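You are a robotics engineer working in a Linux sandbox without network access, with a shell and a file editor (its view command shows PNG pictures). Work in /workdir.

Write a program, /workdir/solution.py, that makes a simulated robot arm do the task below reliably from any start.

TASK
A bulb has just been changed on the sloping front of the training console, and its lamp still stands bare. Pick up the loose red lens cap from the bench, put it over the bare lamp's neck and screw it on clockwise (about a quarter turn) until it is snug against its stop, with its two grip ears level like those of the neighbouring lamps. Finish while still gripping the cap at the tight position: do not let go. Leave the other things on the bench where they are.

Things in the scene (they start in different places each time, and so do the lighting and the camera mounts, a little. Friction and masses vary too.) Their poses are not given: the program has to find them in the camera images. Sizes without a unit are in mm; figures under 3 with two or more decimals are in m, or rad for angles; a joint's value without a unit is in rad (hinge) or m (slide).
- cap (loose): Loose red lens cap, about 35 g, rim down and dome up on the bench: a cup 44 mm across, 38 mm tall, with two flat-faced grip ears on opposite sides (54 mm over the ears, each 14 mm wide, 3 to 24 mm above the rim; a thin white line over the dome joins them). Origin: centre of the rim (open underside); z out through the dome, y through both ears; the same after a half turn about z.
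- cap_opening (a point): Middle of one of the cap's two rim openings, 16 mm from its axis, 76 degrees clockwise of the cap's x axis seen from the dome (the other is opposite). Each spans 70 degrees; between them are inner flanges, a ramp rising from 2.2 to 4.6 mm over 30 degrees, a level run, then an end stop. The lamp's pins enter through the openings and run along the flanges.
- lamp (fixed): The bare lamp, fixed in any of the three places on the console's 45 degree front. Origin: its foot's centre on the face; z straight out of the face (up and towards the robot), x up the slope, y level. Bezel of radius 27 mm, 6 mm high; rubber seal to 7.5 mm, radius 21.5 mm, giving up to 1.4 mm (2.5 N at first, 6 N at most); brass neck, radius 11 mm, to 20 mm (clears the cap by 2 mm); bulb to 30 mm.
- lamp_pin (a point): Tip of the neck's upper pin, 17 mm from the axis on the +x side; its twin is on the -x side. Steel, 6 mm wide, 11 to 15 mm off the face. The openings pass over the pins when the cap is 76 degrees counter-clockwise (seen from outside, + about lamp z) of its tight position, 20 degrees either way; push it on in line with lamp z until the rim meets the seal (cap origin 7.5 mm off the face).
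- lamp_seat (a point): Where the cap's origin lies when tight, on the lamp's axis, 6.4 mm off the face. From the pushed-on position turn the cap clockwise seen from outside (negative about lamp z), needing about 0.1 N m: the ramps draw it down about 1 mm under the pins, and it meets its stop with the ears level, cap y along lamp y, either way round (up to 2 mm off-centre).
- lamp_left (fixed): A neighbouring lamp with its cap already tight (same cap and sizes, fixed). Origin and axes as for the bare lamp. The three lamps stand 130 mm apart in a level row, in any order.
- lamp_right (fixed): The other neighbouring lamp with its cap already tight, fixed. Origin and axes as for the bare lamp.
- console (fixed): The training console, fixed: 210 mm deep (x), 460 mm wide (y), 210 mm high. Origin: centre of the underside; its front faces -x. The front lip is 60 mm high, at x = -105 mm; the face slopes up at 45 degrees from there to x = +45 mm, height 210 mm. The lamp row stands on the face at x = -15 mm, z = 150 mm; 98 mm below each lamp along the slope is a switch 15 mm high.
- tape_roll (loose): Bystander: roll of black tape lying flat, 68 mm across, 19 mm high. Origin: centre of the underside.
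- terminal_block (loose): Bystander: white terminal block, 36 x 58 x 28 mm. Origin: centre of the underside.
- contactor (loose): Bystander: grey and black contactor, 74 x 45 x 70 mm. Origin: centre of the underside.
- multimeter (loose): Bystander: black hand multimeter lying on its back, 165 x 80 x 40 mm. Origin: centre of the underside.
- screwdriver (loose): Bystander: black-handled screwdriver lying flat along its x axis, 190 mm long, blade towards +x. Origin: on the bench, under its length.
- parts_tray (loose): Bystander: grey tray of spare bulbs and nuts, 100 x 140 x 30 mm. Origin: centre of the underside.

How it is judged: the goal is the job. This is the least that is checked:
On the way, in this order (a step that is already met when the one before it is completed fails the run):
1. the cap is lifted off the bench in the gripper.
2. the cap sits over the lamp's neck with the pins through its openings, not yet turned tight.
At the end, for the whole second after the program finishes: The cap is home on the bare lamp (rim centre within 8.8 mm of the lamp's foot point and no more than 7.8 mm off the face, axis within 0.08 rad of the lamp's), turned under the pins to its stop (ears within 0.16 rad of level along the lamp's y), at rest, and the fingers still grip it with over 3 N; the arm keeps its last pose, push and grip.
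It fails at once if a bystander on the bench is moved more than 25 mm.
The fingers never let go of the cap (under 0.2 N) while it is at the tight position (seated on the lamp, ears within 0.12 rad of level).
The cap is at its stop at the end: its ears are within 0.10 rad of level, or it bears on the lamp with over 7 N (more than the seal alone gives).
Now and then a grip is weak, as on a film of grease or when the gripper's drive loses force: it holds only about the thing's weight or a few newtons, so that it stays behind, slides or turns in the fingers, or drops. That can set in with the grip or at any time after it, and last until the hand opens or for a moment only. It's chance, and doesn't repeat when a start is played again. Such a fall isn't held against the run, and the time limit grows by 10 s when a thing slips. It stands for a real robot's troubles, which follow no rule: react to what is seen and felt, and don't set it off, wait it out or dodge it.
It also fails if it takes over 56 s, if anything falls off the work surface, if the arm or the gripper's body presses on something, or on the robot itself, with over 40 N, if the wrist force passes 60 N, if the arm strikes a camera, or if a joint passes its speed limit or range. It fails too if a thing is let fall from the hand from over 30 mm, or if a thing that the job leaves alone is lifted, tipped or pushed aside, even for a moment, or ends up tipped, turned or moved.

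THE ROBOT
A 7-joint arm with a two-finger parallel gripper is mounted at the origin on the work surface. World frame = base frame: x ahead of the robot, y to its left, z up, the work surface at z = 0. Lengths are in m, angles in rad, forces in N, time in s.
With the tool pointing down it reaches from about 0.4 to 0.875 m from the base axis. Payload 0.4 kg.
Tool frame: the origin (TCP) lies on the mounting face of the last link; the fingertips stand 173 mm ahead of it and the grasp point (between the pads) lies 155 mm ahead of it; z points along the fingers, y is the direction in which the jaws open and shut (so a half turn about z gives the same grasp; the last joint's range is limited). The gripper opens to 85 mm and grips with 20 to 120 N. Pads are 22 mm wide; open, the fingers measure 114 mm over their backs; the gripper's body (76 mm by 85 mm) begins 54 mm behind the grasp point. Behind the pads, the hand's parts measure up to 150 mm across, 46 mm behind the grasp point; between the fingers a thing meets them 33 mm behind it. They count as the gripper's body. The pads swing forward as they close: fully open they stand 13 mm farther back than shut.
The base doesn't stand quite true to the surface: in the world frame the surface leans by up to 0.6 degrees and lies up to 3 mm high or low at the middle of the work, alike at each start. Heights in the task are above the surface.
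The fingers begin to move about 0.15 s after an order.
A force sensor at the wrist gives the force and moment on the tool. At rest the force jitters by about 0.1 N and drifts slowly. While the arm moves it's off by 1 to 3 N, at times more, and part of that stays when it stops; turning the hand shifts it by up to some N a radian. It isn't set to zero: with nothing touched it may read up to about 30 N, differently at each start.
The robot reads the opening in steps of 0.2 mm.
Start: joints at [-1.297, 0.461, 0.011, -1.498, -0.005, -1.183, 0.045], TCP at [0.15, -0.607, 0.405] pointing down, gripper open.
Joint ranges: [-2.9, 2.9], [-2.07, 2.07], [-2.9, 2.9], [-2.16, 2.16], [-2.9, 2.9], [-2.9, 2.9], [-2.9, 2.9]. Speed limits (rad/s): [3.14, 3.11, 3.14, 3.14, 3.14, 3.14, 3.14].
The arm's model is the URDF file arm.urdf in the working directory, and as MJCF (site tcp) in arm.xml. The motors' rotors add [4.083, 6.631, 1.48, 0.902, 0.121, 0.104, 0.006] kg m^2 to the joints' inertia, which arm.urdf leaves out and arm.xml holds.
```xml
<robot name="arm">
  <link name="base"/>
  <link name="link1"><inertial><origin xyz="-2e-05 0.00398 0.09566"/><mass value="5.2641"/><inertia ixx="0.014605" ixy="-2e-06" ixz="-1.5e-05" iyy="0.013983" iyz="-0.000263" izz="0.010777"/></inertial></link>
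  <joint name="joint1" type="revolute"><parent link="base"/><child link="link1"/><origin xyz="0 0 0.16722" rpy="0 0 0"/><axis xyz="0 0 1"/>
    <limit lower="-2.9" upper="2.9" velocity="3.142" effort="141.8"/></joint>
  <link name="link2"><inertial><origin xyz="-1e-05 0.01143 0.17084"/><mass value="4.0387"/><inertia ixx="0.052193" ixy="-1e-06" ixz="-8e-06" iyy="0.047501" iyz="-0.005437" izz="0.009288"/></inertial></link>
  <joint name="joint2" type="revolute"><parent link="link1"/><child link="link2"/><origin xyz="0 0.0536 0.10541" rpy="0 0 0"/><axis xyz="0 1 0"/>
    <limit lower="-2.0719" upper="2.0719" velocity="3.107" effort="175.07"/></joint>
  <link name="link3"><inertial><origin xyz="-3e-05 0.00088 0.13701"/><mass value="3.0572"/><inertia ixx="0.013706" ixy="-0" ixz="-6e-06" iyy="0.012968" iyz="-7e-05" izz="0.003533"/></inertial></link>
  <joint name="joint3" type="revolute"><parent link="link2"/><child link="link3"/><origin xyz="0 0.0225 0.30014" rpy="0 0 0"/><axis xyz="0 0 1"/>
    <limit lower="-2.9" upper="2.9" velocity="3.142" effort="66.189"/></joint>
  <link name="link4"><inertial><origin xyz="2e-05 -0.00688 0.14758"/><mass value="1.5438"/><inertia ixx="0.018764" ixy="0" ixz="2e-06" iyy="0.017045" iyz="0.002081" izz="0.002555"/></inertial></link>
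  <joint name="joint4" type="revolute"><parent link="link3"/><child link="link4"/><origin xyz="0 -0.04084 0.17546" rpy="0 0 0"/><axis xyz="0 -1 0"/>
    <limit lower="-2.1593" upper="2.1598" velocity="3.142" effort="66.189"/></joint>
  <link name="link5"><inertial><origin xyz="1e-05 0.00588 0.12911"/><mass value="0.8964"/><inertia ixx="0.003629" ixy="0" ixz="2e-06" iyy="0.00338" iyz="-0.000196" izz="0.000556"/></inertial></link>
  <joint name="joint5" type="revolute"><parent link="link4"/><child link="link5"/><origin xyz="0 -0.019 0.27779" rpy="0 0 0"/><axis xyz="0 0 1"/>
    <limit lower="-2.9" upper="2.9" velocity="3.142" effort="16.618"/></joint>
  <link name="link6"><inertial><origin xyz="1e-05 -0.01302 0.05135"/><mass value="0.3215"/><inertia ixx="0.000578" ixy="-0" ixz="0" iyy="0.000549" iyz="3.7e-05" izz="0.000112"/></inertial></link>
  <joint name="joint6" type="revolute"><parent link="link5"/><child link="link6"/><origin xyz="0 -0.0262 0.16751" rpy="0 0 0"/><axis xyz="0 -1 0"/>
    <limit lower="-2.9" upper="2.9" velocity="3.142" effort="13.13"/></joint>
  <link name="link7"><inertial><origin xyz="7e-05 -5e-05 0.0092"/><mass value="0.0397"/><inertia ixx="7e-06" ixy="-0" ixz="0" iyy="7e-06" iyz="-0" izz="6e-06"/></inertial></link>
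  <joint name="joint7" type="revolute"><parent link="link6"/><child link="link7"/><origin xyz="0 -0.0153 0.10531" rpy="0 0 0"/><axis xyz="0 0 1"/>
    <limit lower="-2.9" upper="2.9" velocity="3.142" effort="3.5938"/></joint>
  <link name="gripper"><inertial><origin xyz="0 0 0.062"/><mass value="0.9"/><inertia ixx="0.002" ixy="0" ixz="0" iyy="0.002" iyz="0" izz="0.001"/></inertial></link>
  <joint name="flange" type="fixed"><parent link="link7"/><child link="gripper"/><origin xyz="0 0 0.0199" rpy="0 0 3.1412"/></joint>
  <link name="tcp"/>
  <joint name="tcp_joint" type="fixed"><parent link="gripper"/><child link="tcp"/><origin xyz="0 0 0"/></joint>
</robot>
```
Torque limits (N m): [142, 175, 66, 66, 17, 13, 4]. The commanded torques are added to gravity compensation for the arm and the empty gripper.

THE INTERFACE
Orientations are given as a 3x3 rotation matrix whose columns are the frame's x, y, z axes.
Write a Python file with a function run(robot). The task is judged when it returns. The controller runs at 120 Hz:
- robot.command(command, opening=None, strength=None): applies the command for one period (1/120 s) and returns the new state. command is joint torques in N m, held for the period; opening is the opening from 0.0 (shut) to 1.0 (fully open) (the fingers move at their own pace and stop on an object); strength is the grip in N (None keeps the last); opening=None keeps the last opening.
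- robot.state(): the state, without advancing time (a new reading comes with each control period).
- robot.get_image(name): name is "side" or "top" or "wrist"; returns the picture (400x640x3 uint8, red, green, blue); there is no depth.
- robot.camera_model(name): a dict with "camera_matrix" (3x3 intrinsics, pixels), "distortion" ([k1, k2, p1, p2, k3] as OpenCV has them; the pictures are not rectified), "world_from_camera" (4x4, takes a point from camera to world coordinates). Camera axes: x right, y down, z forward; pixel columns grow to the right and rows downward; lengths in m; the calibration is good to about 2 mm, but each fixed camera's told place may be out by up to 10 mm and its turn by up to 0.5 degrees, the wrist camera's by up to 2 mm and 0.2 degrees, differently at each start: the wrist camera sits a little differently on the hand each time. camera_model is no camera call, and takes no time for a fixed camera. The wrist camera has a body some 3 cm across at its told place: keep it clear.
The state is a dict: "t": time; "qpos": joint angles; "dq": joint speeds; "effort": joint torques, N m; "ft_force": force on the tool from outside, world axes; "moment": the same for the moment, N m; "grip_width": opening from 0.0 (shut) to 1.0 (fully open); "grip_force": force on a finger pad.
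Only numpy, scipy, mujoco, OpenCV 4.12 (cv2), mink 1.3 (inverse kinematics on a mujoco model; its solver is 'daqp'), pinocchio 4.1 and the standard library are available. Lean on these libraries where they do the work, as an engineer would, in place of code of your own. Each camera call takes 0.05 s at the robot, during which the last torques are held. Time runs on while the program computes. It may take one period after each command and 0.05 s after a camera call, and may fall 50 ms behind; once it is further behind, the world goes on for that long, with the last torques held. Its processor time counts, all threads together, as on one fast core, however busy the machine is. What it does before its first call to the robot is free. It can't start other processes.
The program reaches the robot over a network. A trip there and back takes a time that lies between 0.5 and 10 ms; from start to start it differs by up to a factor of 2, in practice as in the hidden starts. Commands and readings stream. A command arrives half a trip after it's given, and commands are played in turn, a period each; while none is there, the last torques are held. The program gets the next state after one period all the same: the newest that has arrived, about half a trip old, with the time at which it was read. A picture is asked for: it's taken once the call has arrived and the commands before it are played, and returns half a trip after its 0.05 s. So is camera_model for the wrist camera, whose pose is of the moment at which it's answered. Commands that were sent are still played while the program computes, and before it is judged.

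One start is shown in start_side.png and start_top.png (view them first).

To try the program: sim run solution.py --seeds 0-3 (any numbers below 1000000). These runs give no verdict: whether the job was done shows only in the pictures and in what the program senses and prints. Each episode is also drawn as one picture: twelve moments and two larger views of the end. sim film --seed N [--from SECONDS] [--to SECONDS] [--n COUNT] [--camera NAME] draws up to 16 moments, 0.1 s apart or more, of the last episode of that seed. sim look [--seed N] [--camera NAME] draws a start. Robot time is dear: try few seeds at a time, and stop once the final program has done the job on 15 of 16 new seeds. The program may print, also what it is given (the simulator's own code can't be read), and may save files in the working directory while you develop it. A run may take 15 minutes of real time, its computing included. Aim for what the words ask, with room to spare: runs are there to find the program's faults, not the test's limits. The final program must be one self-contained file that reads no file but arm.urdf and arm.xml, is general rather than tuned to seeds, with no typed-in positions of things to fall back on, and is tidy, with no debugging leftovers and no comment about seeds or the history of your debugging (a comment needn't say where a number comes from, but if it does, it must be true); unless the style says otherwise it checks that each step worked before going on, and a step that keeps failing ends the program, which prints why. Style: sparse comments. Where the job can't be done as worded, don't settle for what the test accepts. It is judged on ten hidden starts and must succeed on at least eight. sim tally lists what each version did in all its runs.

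View /workdir/start_side.png

View /workdir/start_top.png

```bash
cd /workdir; ls -la; cat arm.xml; sim --help; nproc; python -V
```

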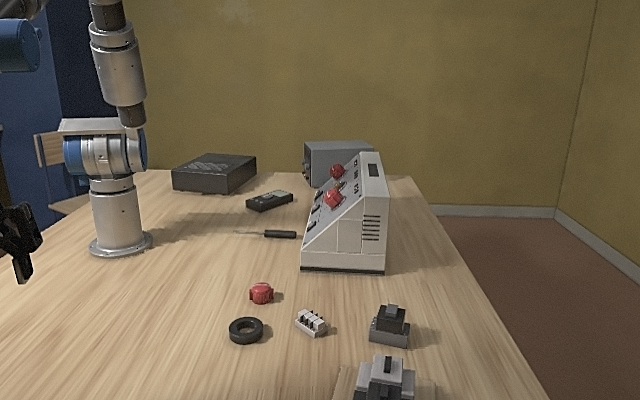

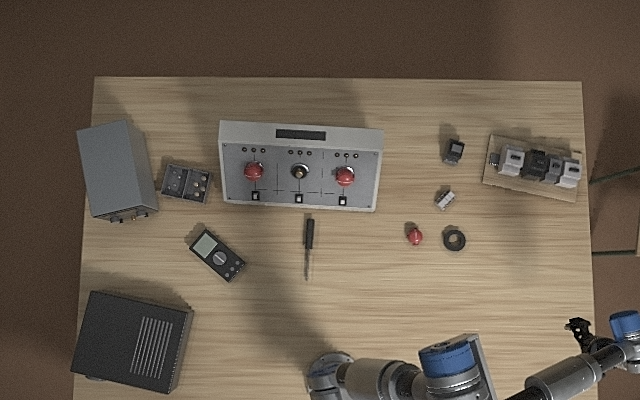

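```text
total 760
drwxr-xr-x  3 agent agent   4096 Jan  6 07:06 .
drwxr-xr-x 23 root  root    4096 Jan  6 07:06 ..
-rw-r--r--  1 agent agent   3456 Jan  1  1970 arm.urdf
-rw-r--r--  1 agent agent   2393 Jan  1  1970 arm.xml
drwxr-xr-x  2 agent agent   4096 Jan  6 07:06 pics
-rw-r--r--  1 agent agent 366603 Jan  1  1970 start_side.png
-rw-r--r--  1 agent agent 385744 Jan  1  1970 start_top.png
<mujoco model="arm">
  <compiler angle="radian" eulerseq="XYZ"/>
  <worldbody>
    <body name="link1" pos="0 0 0.16722" euler="0 0 0">
      <joint name="joint1" axis="0 0 1" range="-2.9 2.9" armature="4.08"/>
      <inertial pos="-2e-05 0.00398 0.09566" mass="5.2641" fullinertia="0.014605 0.013983 0.010777 -2e-06 -1.5e-05 -0.000263"/>
      <body name="link2" pos="0 0.0536 0.10541" euler="0 0 0">
        <joint name="joint2" axis="0 1 0" range="-2.0719 2.0719" armature="6.63"/>
        <inertial pos="-1e-05 0.01143 0.17084" mass="4.0387" fullinertia="0.052193 0.047501 0.009288 -1e-06 -8e-06 -0.005437"/>
        <body name="link3" pos="0 0.0225 0.30014" euler="0 0 0">
          <joint name="joint3" axis="0 0 1" range="-2.9 2.9" armature="1.48"/>
          <inertial pos="-3e-05 0.00088 0.13701" mass="3.0572" fullinertia="0.013706 0.012968 0.003533 -0 -6e-06 -7e-05"/>
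          <body name="link4" pos="0 -0.04084 0.17546" euler="0 0 0">
            <joint name="joint4" axis="0 -1 0" range="-2.1593 2.1598" armature="0.902"/>
            <inertial pos="2e-05 -0.00688 0.14758" mass="1.5438" fullinertia="0.018764 0.017045 0.002555 0 2e-06 0.002081"/>
            <body name="link5" pos="0 -0.019 0.27779" euler="0 0 0">
              <joint name="joint5" axis="0 0 1" range="-2.9 2.9" armature="0.121"/>
              <inertial pos="1e-05 0.00588 0.12911" mass="0.8964" fullinertia="0.003629 0.00338 0.000556 0 2e-06 -0.000196"/>
              <body name="link6" pos="0 -0.0262 0.16751" euler="0 0 0">
                <joint name="joint6" axis="0 -1 0" range="-2.9 2.9" armature="0.104"/>
                <inertial pos="1e-05 -0.01302 0.05135" mass="0.3215" fullinertia="0.000578 0.000549 0.000112 -0 0 3.7e-05"/>
                <body name="link7" pos="0 -0.0153 0.10531" euler="0 0 0">
                  <joint name="joint7" axis="0 0 1" range="-2.9 2.9" armature="0.00587"/>
                  <inertial pos="7e-05 -5e-05 0.0092" mass="0.0397" fullinertia="7e-06 7e-06 6e-06 -0 0 -0"/>
                  <body name="gripper" pos="0 0 0.0199" euler="0 0 3.1412">
                    <inertial pos="0 0 0.062" mass="0.9" diaginertia="0.002 0.002 0.001"/>
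                    <site name="tcp" pos="0 0 0"/>
                  </body>
                </body>
              </body>
            </body>
          </body>
        </body>
      </body>
    </body>
  </worldbody>
</mujoco>usage: sim [-h] {run,look,film,tally} ...

positional arguments:
  {run,look,film,tally}

options:
  -h, --help            show this help message and exit
4
Python 3.13.15
```

```bash
cd /workdir; for c in run look film tally; do sim $c --help; done; for s in 1 2 3 4 5 6; do sim look --seed $s --camera top; done; sim look --seed 1 --camera wrist; ls pics
```

```text
usage: sim run [-h] [--seeds SEEDS] [--film] program

positional arguments:
  program

options:
  -h, --help     show this help message and exit
  --seeds SEEDS
  --film
usage: sim look [-h] [--seed SEED] [--camera CAMERA]

options:
  -h, --help       show this help message and exit
  --seed SEED
  --camera CAMERA
usage: sim film [-h] [--seed SEED] [--from START] [--to STOP] [--n N]
                [--camera CAMERA]

options:
  -h, --help       show this help message and exit
  --seed SEED
  --from START
  --to STOP
  --n N
  --camera CAMERA
usage: sim tally [-h] [program]

positional arguments:
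  program

options:
  -h, --help  show this help message and exit
picture: /workdir/pics/look_1.png
picture: /workdir/pics/look_2.png
picture: /workdir/pics/look_3.png
picture: /workdir/pics/look_4.png
picture: /workdir/pics/look_5.png
picture: /workdir/pics/look_6.png
picture: /workdir/pics/look_7.png
look_1.png
look_2.png
look_3.png
look_4.png
look_5.png
look_6.png
look_7.png
```

```bash
cd /workdir; python -c "
import cv2,numpy as np
I=[cv2.imread(f'pics/look_{i}.png') for i in range(1,8)]
print([i.shape for i in I])
cv2.imwrite('m.png',np.vstack([np.hstack(I[0:2]),np.hstack(I[2:4]),np.hstack(I[4:6])]))"
```

View /workdir/m.png

View /workdir/pics/look_7.png

```text
[(400, 640, 3), (400, 640, 3), (400, 640, 3), (400, 640, 3), (400, 640, 3), (400, 640, 3), (400, 640, 3)]
```

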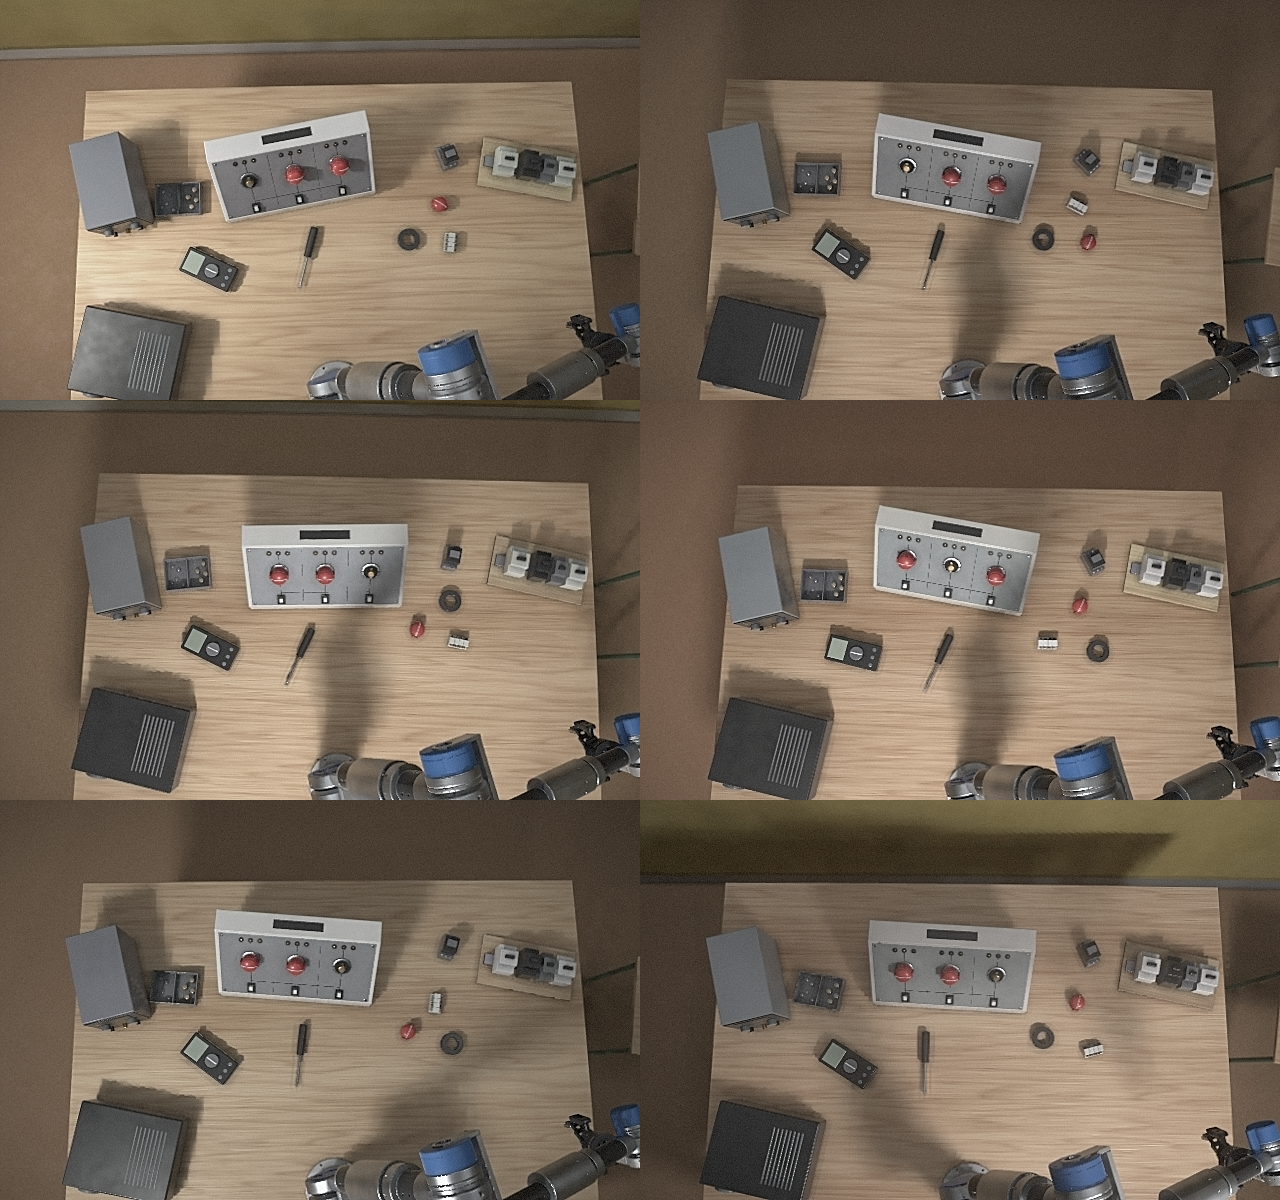

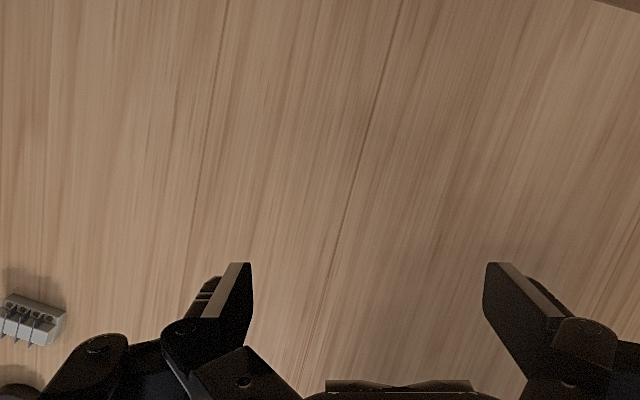

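```bash
cd /workdir; mkdir -p d; cat > probe.py <<'E'
import numpy as np, mujoco, pickle, cv2
np.set_printoptions(precision=4,suppress=True,linewidth=150)
def run(robot):
    m=mujoco.MjModel.from_xml_path('arm.xml'); d=mujoco.MjData(m)
    s=robot.state(); print(s)
    d.qpos[:]=s['qpos']; mujoco.mj_forward(m,d)
    T=np.eye(4);T[:3,:3]=d.site_xmat[0].reshape(3,3);T[:3,3]=d.site_xpos[0];print(T)
    out={}
    for n in ['top','side','wrist']:
        c=robot.camera_model(n);print(n,c); out[n]=(c,robot.get_image(n))
    print(np.linalg.inv(T)@c['world_from_camera'])
    pickle.dump(out,open('d/probe.pkl','wb'))
    for i in range(30):
        s=robot.command(np.zeros(7))
        if i%5==0: print(s['t'],s['qpos'],s['dq'],s['effort'],s['ft_force'],s['moment'])
E
sim run probe.py --seeds 1
```

```text
seed 1: ran (1.73 s)
  peaks (forces smoothed over 0.04 s; joint_speed as a share of its limit): {'wrist_N': 0.05, 'joint_speed': 0.0}
  printed:
    {'t': 0.0, 'qpos': array([-1.2968,  0.4612,  0.0116, -1.4992, -0.0054, -1.1828,  0.045 ]), 'dq': array([-0.0014, -0.0001,  0.0018,  0.0014,  0.001 ,  0.0013,  0.0007]), 'effort': array([ -0.2646, -26.8505,  -1.0866,  10.487 ,  -0.4058,   0.0153,   0.0327]), 'ft_force': array([ 0.7841, -5.3608, -2.3848]), 'moment': array([ 0.0165, -0.016 ,  0.0204]), 'grip_force': 0.0, 'grip_width': 0.9994730679156908}
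    [[ 0.2395 -0.9709 -0.0003  0.1497]
     [-0.9709 -0.2395  0.0015 -0.6066]
     [-0.0015 -0.0001 -1.      0.4039]
     [ 0.      0.      0.      1.    ]]
    top {'camera_matrix': array([[509.4032,   0.    , 319.2012],
           [  0.    , 509.4032, 200.6404],
           [  0.    ,   0.    ,   1.    ]]), 'distortion': array([-0.0337,  0.    ,  0.    ,  0.    ,  0.    ]), 'world_from_camera': array([[-0.0197, -0.9867,  0.1614,  0.306 ],
           [-0.9997,  0.0213,  0.0077,  0.045 ],
           [-0.011 , -0.1612, -0.9869,  1.5765],
           [ 0.    ,  0.    ,  0.    ,  1.    ]])}
    side {'camera_matrix': array([[416.2181,   0.    , 316.5252],
           [  0.    , 416.2181, 198.1461],
           [  0.    ,   0.    ,   1.    ]]), 'distortion': array([-0.0586,  0.    ,  0.    ,  0.    ,  0.    ]), 'world_from_camera': array([[ 0.9998, -0.0165, -0.0132,  0.5684],
           [ 0.007 , -0.3293,  0.9442, -1.0339],
           [-0.0199, -0.9441, -0.3291,  0.4961],
           [ 0.    ,  0.    ,  0.    ,  1.    ]])}
    wrist {'camera_matrix': array([[389.885 ,   0.    , 327.4926],
           [  0.    , 389.885 , 195.7581],
           [  0.    ,   0.    ,   1.    ]]), 'distortion': array([-0.0046,  0.    ,  0.    ,  0.    ,  0.    ]), 'world_from_camera': array([[-0.9708, -0.2303, -0.0668,  0.183 ],
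           [-0.2398,  0.9319,  0.2721, -0.6713],
           [-0.0005,  0.2802, -0.9599,  0.372 ],
           [ 0.    ,  0.    ,  0.    ,  1.    ]])}
    [[ 0.0004 -0.9604 -0.2787  0.0709]
     [ 1.      0.0004 -0.0003 -0.0169]
     [ 0.0004 -0.2787  0.9604  0.0318]
     [ 0.      0.      0.      1.    ]]
    0.1833 [-1.2968  0.4612  0.0116 -1.4991 -0.0054 -1.1828  0.045 ] [ 0.0007  0.0002  0.0002  0.0008 -0.0004 -0.0005  0.0017] [ -0.2234 -26.9956  -1.1281  10.5093  -0.4418  -0.0045   0.0222] [ 0.8228 -5.3236 -2.2982] [ 0.0096 -0.0088  0.0206]
    0.225 [-1.2968  0.4612  0.0116 -1.4992 -0.0054 -1.1828  0.045 ] [-0.0001 -0.0007 -0.0002  0.0002 -0.0003  0.0002  0.0002] [ -0.3093 -27.0003  -1.1285  10.4894  -0.4581   0.0163   0.0032] [ 0.7399 -5.44   -2.4322] [0.0139 0.0022 0.0131]
    0.2667 [-1.2968  0.4612  0.0116 -1.4991 -0.0054 -1.1828  0.045 ] [-0.0008 -0.0011 -0.0007 -0.001  -0.0006 -0.0002 -0.0003] [ -0.2621 -27.0299  -1.0592  10.4916  -0.3957   0.0231  -0.0246] [ 0.7327 -5.3452 -2.356 ] [ 0.0134 -0.0012  0.0142]
    0.3083 [-1.2968  0.4612  0.0116 -1.4991 -0.0054 -1.1828  0.045 ] [ 0.0003 -0.0005 -0.0002 -0.0001  0.0009  0.      0.0006] [ -0.2159 -26.973   -1.1113  10.445   -0.4571   0.0246   0.0059] [ 0.7886 -5.2773 -2.4039] [0.0116 0.0047 0.0037]
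    0.35 [-1.2968  0.4612  0.0116 -1.4991 -0.0054 -1.1828  0.045 ] [ 0.0001 -0.0004 -0.002  -0.0014 -0.0007  0.0004 -0.0003] [ -0.2514 -27.0073  -1.0873  10.4336  -0.4312   0.0535   0.0269] [ 0.7399 -5.2832 -2.2167] [ 0.0057 -0.0011  0.0098]
    0.3917 [-1.2968  0.4612  0.0116 -1.4991 -0.0054 -1.1828  0.045 ] [-0.0003  0.0001 -0.0007 -0.0004  0.0014  0.0003 -0.0006] [ -0.2037 -26.979   -1.1664  10.4616  -0.3871  -0.0148  -0.0157] [ 0.747  -5.4044 -2.4163] [ 0.0108 -0.0016  0.0191]
seed 1 drawn, picture: /workdir/pics/film_1_1.png
1 run
```

```bash
cd /workdir; cat > k.py <<'E'
import numpy as np,cv2,pickle,mujoco
from scipy.optimize import least_squares,minimize
from scipy.spatial.transform import Rotation as Rot
np.set_printoptions(precision=3,suppress=True,linewidth=150)
o=pickle.load(open('d/probe.pkl','rb'));c=o['top'][0];T=c['world_from_camera']
def bp(u,z):
    n=cv2.undistortPoints(np.array([[u]],float),c['camera_matrix'],c['distortion'])[0,0];r=T[:3,:3]@[*n,1];return T[:3,3]+r*(z-T[2,3])/r[2]
for f in [f'pics/look_{i}.png' for i in range(1,7)]+['start_top.png']:
    I=cv2.imread(f).astype(float);m=((I[...,2]>1.7*I[...,1])&(I[...,2]>60)).astype('uint8')
    n,l,s,ce=cv2.connectedComponentsWithStats(m)
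    print([(s[i,4],bp(ce[i],.17 if ce[i][0]<390 else .02)) for i in range(1,n) if s[i,4]>30])
m=mujoco.MjModel.from_xml_path('arm.xml'); d=mujoco.MjData(m)
def fk(q):
    d.qpos[:]=q;mujoco.mj_kinematics(m,d);return d.site_xpos[0].copy(),d.site_xmat[0].reshape(3,3).copy()
for x,y,yaw in [(.62,.05,0),(.62,0,0),(.6,0,0),(.6,.15,.2),(.6,-.1,-.2),(.65,0,0)]:
  for back in [.007,.04,.08]:
    Rz=Rot.from_euler('z',yaw).as_matrix();z=Rz@[-.7071,0,.7071];xx=Rz@[.7071,0,.7071]
    p=np.array([x,y,.15])+z*(back+.178);R=np.c_[xx,np.cross(-z,xx),-z]
    for q3 in [0,.5,-.5,1,-1]:
        def f(q):
            a,b=fk(q);return np.r_[a-p,.3*Rot.from_matrix(b@R.T).as_rotvec(),.1*(q[2]-q3)]
        r=least_squares(f,[-q3,.1,q3,-2,0,-.3,0]);print(x,y,back,r.x)
E
python k.py
```

```text
[(np.int32(171), array([ 0.635, -0.002,  0.17 ])), (np.int32(141), array([0.615, 0.126, 0.17 ])), (np.int32(48), array([ 0.554, -0.322,  0.02 ])), (np.int32(79), array([ 0.536, -0.31 ,  0.02 ]))]
[(np.int32(109), array([0.607, 0.077, 0.17 ])), (np.int32(107), array([ 0.582, -0.05 ,  0.17 ])), (np.int32(62), array([ 0.43 , -0.326,  0.02 ])), (np.int32(40), array([ 0.421, -0.348,  0.02 ]))]
[(np.int32(122), array([0.614, 0.039, 0.17 ])), (np.int32(117), array([0.615, 0.17 , 0.17 ])), (np.int32(67), array([ 0.471, -0.232,  0.02 ])), (np.int32(43), array([ 0.464, -0.253,  0.02 ]))]
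[(np.int32(116), array([0.66 , 0.205, 0.17 ])), (np.int32(115), array([ 0.608, -0.047,  0.17 ])), (np.int32(77), array([ 0.542, -0.307,  0.02 ])), (np.int32(42), array([ 0.534, -0.328,  0.02 ]))]
[(np.int32(130), array([0.654, 0.251, 0.17 ])), (np.int32(123), array([0.642, 0.119, 0.17 ])), (np.int32(55), array([ 0.469, -0.206,  0.02 ])), (np.int32(51), array([ 0.454, -0.222,  0.02 ]))]
[(np.int32(83), array([0.621, 0.214, 0.17 ])), (np.int32(58), array([0.609, 0.085, 0.17 ]))]
[(np.int32(156), array([0.625, 0.242, 0.17 ])), (np.int32(155), array([ 0.603, -0.016,  0.17 ])), (np.int32(114), array([ 0.445, -0.232,  0.02 ]))]
0.62 0.05 0.007 [ 0.139  0.293  0.    -2.131  1.     0.117 -0.897]
0.62 0.05 0.007 [-0.321  0.243  0.5   -2.2    1.263  0.209 -1.221]
0.62 0.05 0.007 [ 0.621  0.433 -0.5   -2.154 -0.183  0.174  0.437]
0.62 0.05 0.007 [-0.815  0.297  1.    -2.42  -2.277 -0.386  2.25 ]
0.62 0.05 0.007 [ 0.884  0.667 -1.    -1.992  1.858 -0.395 -1.474]
0.62 0.05 0.04 [ 0.094  0.204 -0.    -2.157  1.527  0.066 -1.46 ]
0.62 0.05 0.04 [-0.352  0.149  0.5   -2.235  1.503  0.152 -1.451]
0.62 0.05 0.04 [ 0.649  0.335 -0.5   -2.168  0.091  0.094  0.143]
0.62 0.05 0.04 [-0.775  0.128  1.    -2.297  1.518  0.233 -1.436]
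0.62 0.05 0.04 [ 0.997  0.614 -1.    -2.198 -0.887  0.378  1.282]
0.62 0.05 0.08 [-0.014  0.093  0.004 -2.265  2.777 -0.004 -2.784]
0.62 0.05 0.08 [-0.486  0.025  0.5   -2.398 -2.859 -0.067  2.861]
0.62 0.05 0.08 [ 0.694  0.235 -0.546 -2.162  0.588  0.011 -0.389]
0.62 0.05 0.08 [-0.902 -0.055  1.    -2.358  2.299  0.048 -2.198]
0.62 0.05 0.08 [ 1.025  0.417 -1.    -2.07   1.409 -0.201 -1.11 ]
0.62 0 0.007 [ 0.058  0.29   0.    -2.188  0.326  0.128 -0.282]
0.62 0 0.007 [-0.426  0.236  0.5   -2.216  1.039  0.144 -1.069]
0.62 0 0.007 [ 0.488  0.425 -0.5   -2.19  -0.516  0.25   0.662]
0.62 0 0.007 [-0.856  0.249  1.    -2.27   1.286  0.249 -1.336]
0.62 0 0.007 [ 0.83   0.73  -1.    -2.167 -0.905  0.555  1.256]
0.62 0 0.04 [ 0.048  0.202  0.    -2.204  0.602  0.059 -0.567]
0.62 0 0.04 [-0.47   0.141  0.5   -2.244  1.366  0.067 -1.395]
0.62 0 0.04 [ 0.507  0.326 -0.5   -2.227 -0.497  0.185  0.62 ]
0.62 0 0.04 [-0.901  0.117  1.    -2.305  1.445  0.138 -1.446]
0.62 0 0.04 [ 0.803  0.548 -1.    -2.037  1.757 -0.406 -1.518]
0.62 0 0.08 [ 0.048  0.1   -0.014 -2.246  0.634  0.006 -0.609]
0.62 0 0.08 [-0.524  0.032  0.504 -2.298  1.653 -0.001 -1.678]
0.62 0 0.08 [ 0.541  0.201 -0.5   -2.259 -0.393  0.085  0.495]
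0.62 0 0.08 [-0.928 -0.074  1.016 -2.38   0.96   0.004 -0.853]
0.62 0 0.08 [ 0.876  0.401 -1.    -2.076  1.527 -0.294 -1.341]
0.6 0 0.007 [ 0.061  0.259  0.    -2.237  0.305  0.145 -0.258]
0.6 0 0.007 [-0.418  0.201  0.5   -2.27   0.905  0.152 -0.915]
0.6 0 0.007 [ 0.502  0.391 -0.5   -2.231 -0.44   0.25   0.583]
0.6 0 0.007 [-0.857  0.199  1.    -2.32   1.19   0.229 -1.206]
0.6 0 0.007 [ 0.777  0.619 -1.    -2.047  1.898 -0.463 -1.633]
0.6 0 0.04 [ 0.055  0.167  0.    -2.255  0.533  0.076 -0.493]
0.6 0 0.04 [-0.453  0.102  0.5   -2.296  1.146  0.073 -1.148]
0.6 0 0.04 [ 0.525  0.288 -0.5   -2.264 -0.388  0.177  0.51 ]
0.6 0 0.04 [-0.898  0.059  1.    -2.354  1.292  0.111 -1.254]
0.6 0 0.04 [ 0.894  0.56  -1.    -2.252 -0.901  0.44   1.174]
0.6 0 0.08 [ 0.035  0.061 -0.007 -2.282  0.766  0.004 -0.746]
0.6 0 0.08 [-0.471 -0.021  0.504 -2.355  0.97   0.003 -0.939]
0.6 0 0.08 [ 0.566  0.157 -0.5   -2.272 -0.05   0.051  0.154]
0.6 0 0.08 [-0.894 -0.124  1.002 -2.426  0.716 -0.002 -0.567]
0.6 0 0.08 [ 0.907  0.343 -1.    -2.12   1.507 -0.248 -1.343]
0.6 0.15 0.007 [ 0.307  0.287  0.    -2.159  0.718  0.115 -0.638]
0.6 0.15 0.007 [-0.168  0.235  0.5   -2.213  1.17   0.178 -1.158]
0.6 0.15 0.007 [ 0.765  0.425 -0.5   -2.178 -0.337  0.208  0.544]
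0.6 0.15 0.007 [-0.591  0.248  1.    -2.272  1.324  0.293 -1.326]
0.6 0.15 0.007 [ 1.032  0.658 -1.    -2.003  1.871 -0.43  -1.532]
0.6 0.15 0.04 [ 0.256  0.197 -0.    -2.169  1.341  0.041 -1.3  ]
0.6 0.15 0.04 [-0.205  0.14   0.5   -2.245  1.447  0.112 -1.429]
0.6 0.15 0.04 [ 0.792  0.326 -0.5   -2.206 -0.214  0.135  0.402]
0.6 0.15 0.04 [-0.632  0.115  1.    -2.307  1.481  0.186 -1.431]
0.6 0.15 0.04 [ 1.143  0.603 -1.    -2.209 -0.906  0.413  1.252]
0.6 0.15 0.08 [ 0.151  0.092  0.014 -2.249  2.343 -0.006 -2.367]
0.6 0.15 0.08 [-0.332  0.022  0.503 -2.336  2.601 -0.006 -2.628]
0.6 0.15 0.08 [ 0.828  0.208 -0.517 -2.185  0.437  0.008 -0.28 ]
0.6 0.15 0.08 [-0.77  -0.05   0.996 -2.383  2.512 -0.007 -2.464]
0.6 0.15 0.08 [ 1.163  0.401 -1.    -2.079  1.472 -0.235 -1.227]
0.6 -0.1 0.007 [-0.099  0.272  0.    -2.192  0.599  0.127 -0.523]
0.6 -0.1 0.007 [-0.578  0.216  0.5   -2.241  1.088  0.172 -1.076]
0.6 -0.1 0.007 [ 0.356  0.407 -0.5   -2.202 -0.336  0.218  0.528]
0.6 -0.1 0.007 [-1.007  0.222  1.    -2.297  1.278  0.271 -1.273]
0.6 -0.1 0.007 [ 0.625  0.637 -1.    -2.027  1.888 -0.432 -1.573]
0.6 -0.1 0.04 [-0.136  0.18   0.    -2.199  1.111  0.05  -1.065]
0.6 -0.1 0.04 [-0.617  0.119  0.5   -2.27   1.369  0.099 -1.351]
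0.6 -0.1 0.04 [ 0.383  0.306 -0.5   -2.23  -0.215  0.143  0.389]
0.6 -0.1 0.04 [-1.049  0.085  1.    -2.331  1.428  0.158 -1.371]
0.6 -0.1 0.04 [ 0.742  0.581 -1.    -2.232 -0.887  0.412  1.213]
0.6 -0.1 0.08 [-0.228  0.077  0.007 -2.253  1.936 -0.004 -1.95 ]
0.6 -0.1 0.08 [-0.73   0.005  0.502 -2.34   2.304 -0.005 -2.324]
0.6 -0.1 0.08 [ 0.413  0.184 -0.514 -2.204  0.49   0.008 -0.35 ]
0.6 -0.1 0.08 [-1.142 -0.079  0.998 -2.381  1.901 -0.002 -1.815]
0.6 -0.1 0.08 [ 0.76   0.371 -1.    -2.102  1.474 -0.223 -1.253]
0.65 0 0.007 [ 0.052  0.337  0.    -2.111  0.384  0.098 -0.345]
0.65 0 0.007 [-0.438  0.289  0.5   -2.136  1.256  0.135 -1.318]
0.65 0 0.007 [ 0.466  0.473 -0.5   -2.127 -0.629  0.25   0.781]
0.65 0 0.007 [-0.92   0.365  1.    -2.354 -2.308 -0.337  2.151]
0.65 0 0.007 [ 0.795  0.779 -1.    -2.098 -0.958  0.571  1.33 ]
0.65 0 0.04 [ 0.016  0.252 -0.001 -2.109  0.993  0.012 -0.981]
0.65 0 0.04 [-0.487  0.2    0.5   -2.173  1.634  0.071 -1.699]
0.65 0 0.04 [ 0.481  0.38  -0.5   -2.169 -0.647  0.196  0.774]
0.65 0 0.04 [-0.893  0.201  1.    -2.234  1.566  0.188 -1.617]
0.65 0 0.04 [ 0.775  0.614 -1.    -1.967  1.729 -0.443 -1.451]
0.65 0 0.08 [ 0.068  0.157 -0.027 -2.195  0.381  0.006 -0.349]
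0.65 0 0.08 [-0.596  0.096  0.517 -2.273  2.646 -0.009 -2.737]
0.65 0 0.08 [ 0.472  0.256 -0.5   -2.073  1.075 -0.109 -0.995]
0.65 0 0.08 [-1.039  0.044  1.    -2.337  2.799 -0.004 -2.852]
0.65 0 0.08 [ 0.836  0.48  -1.    -2.01   1.54  -0.352 -1.318]
```

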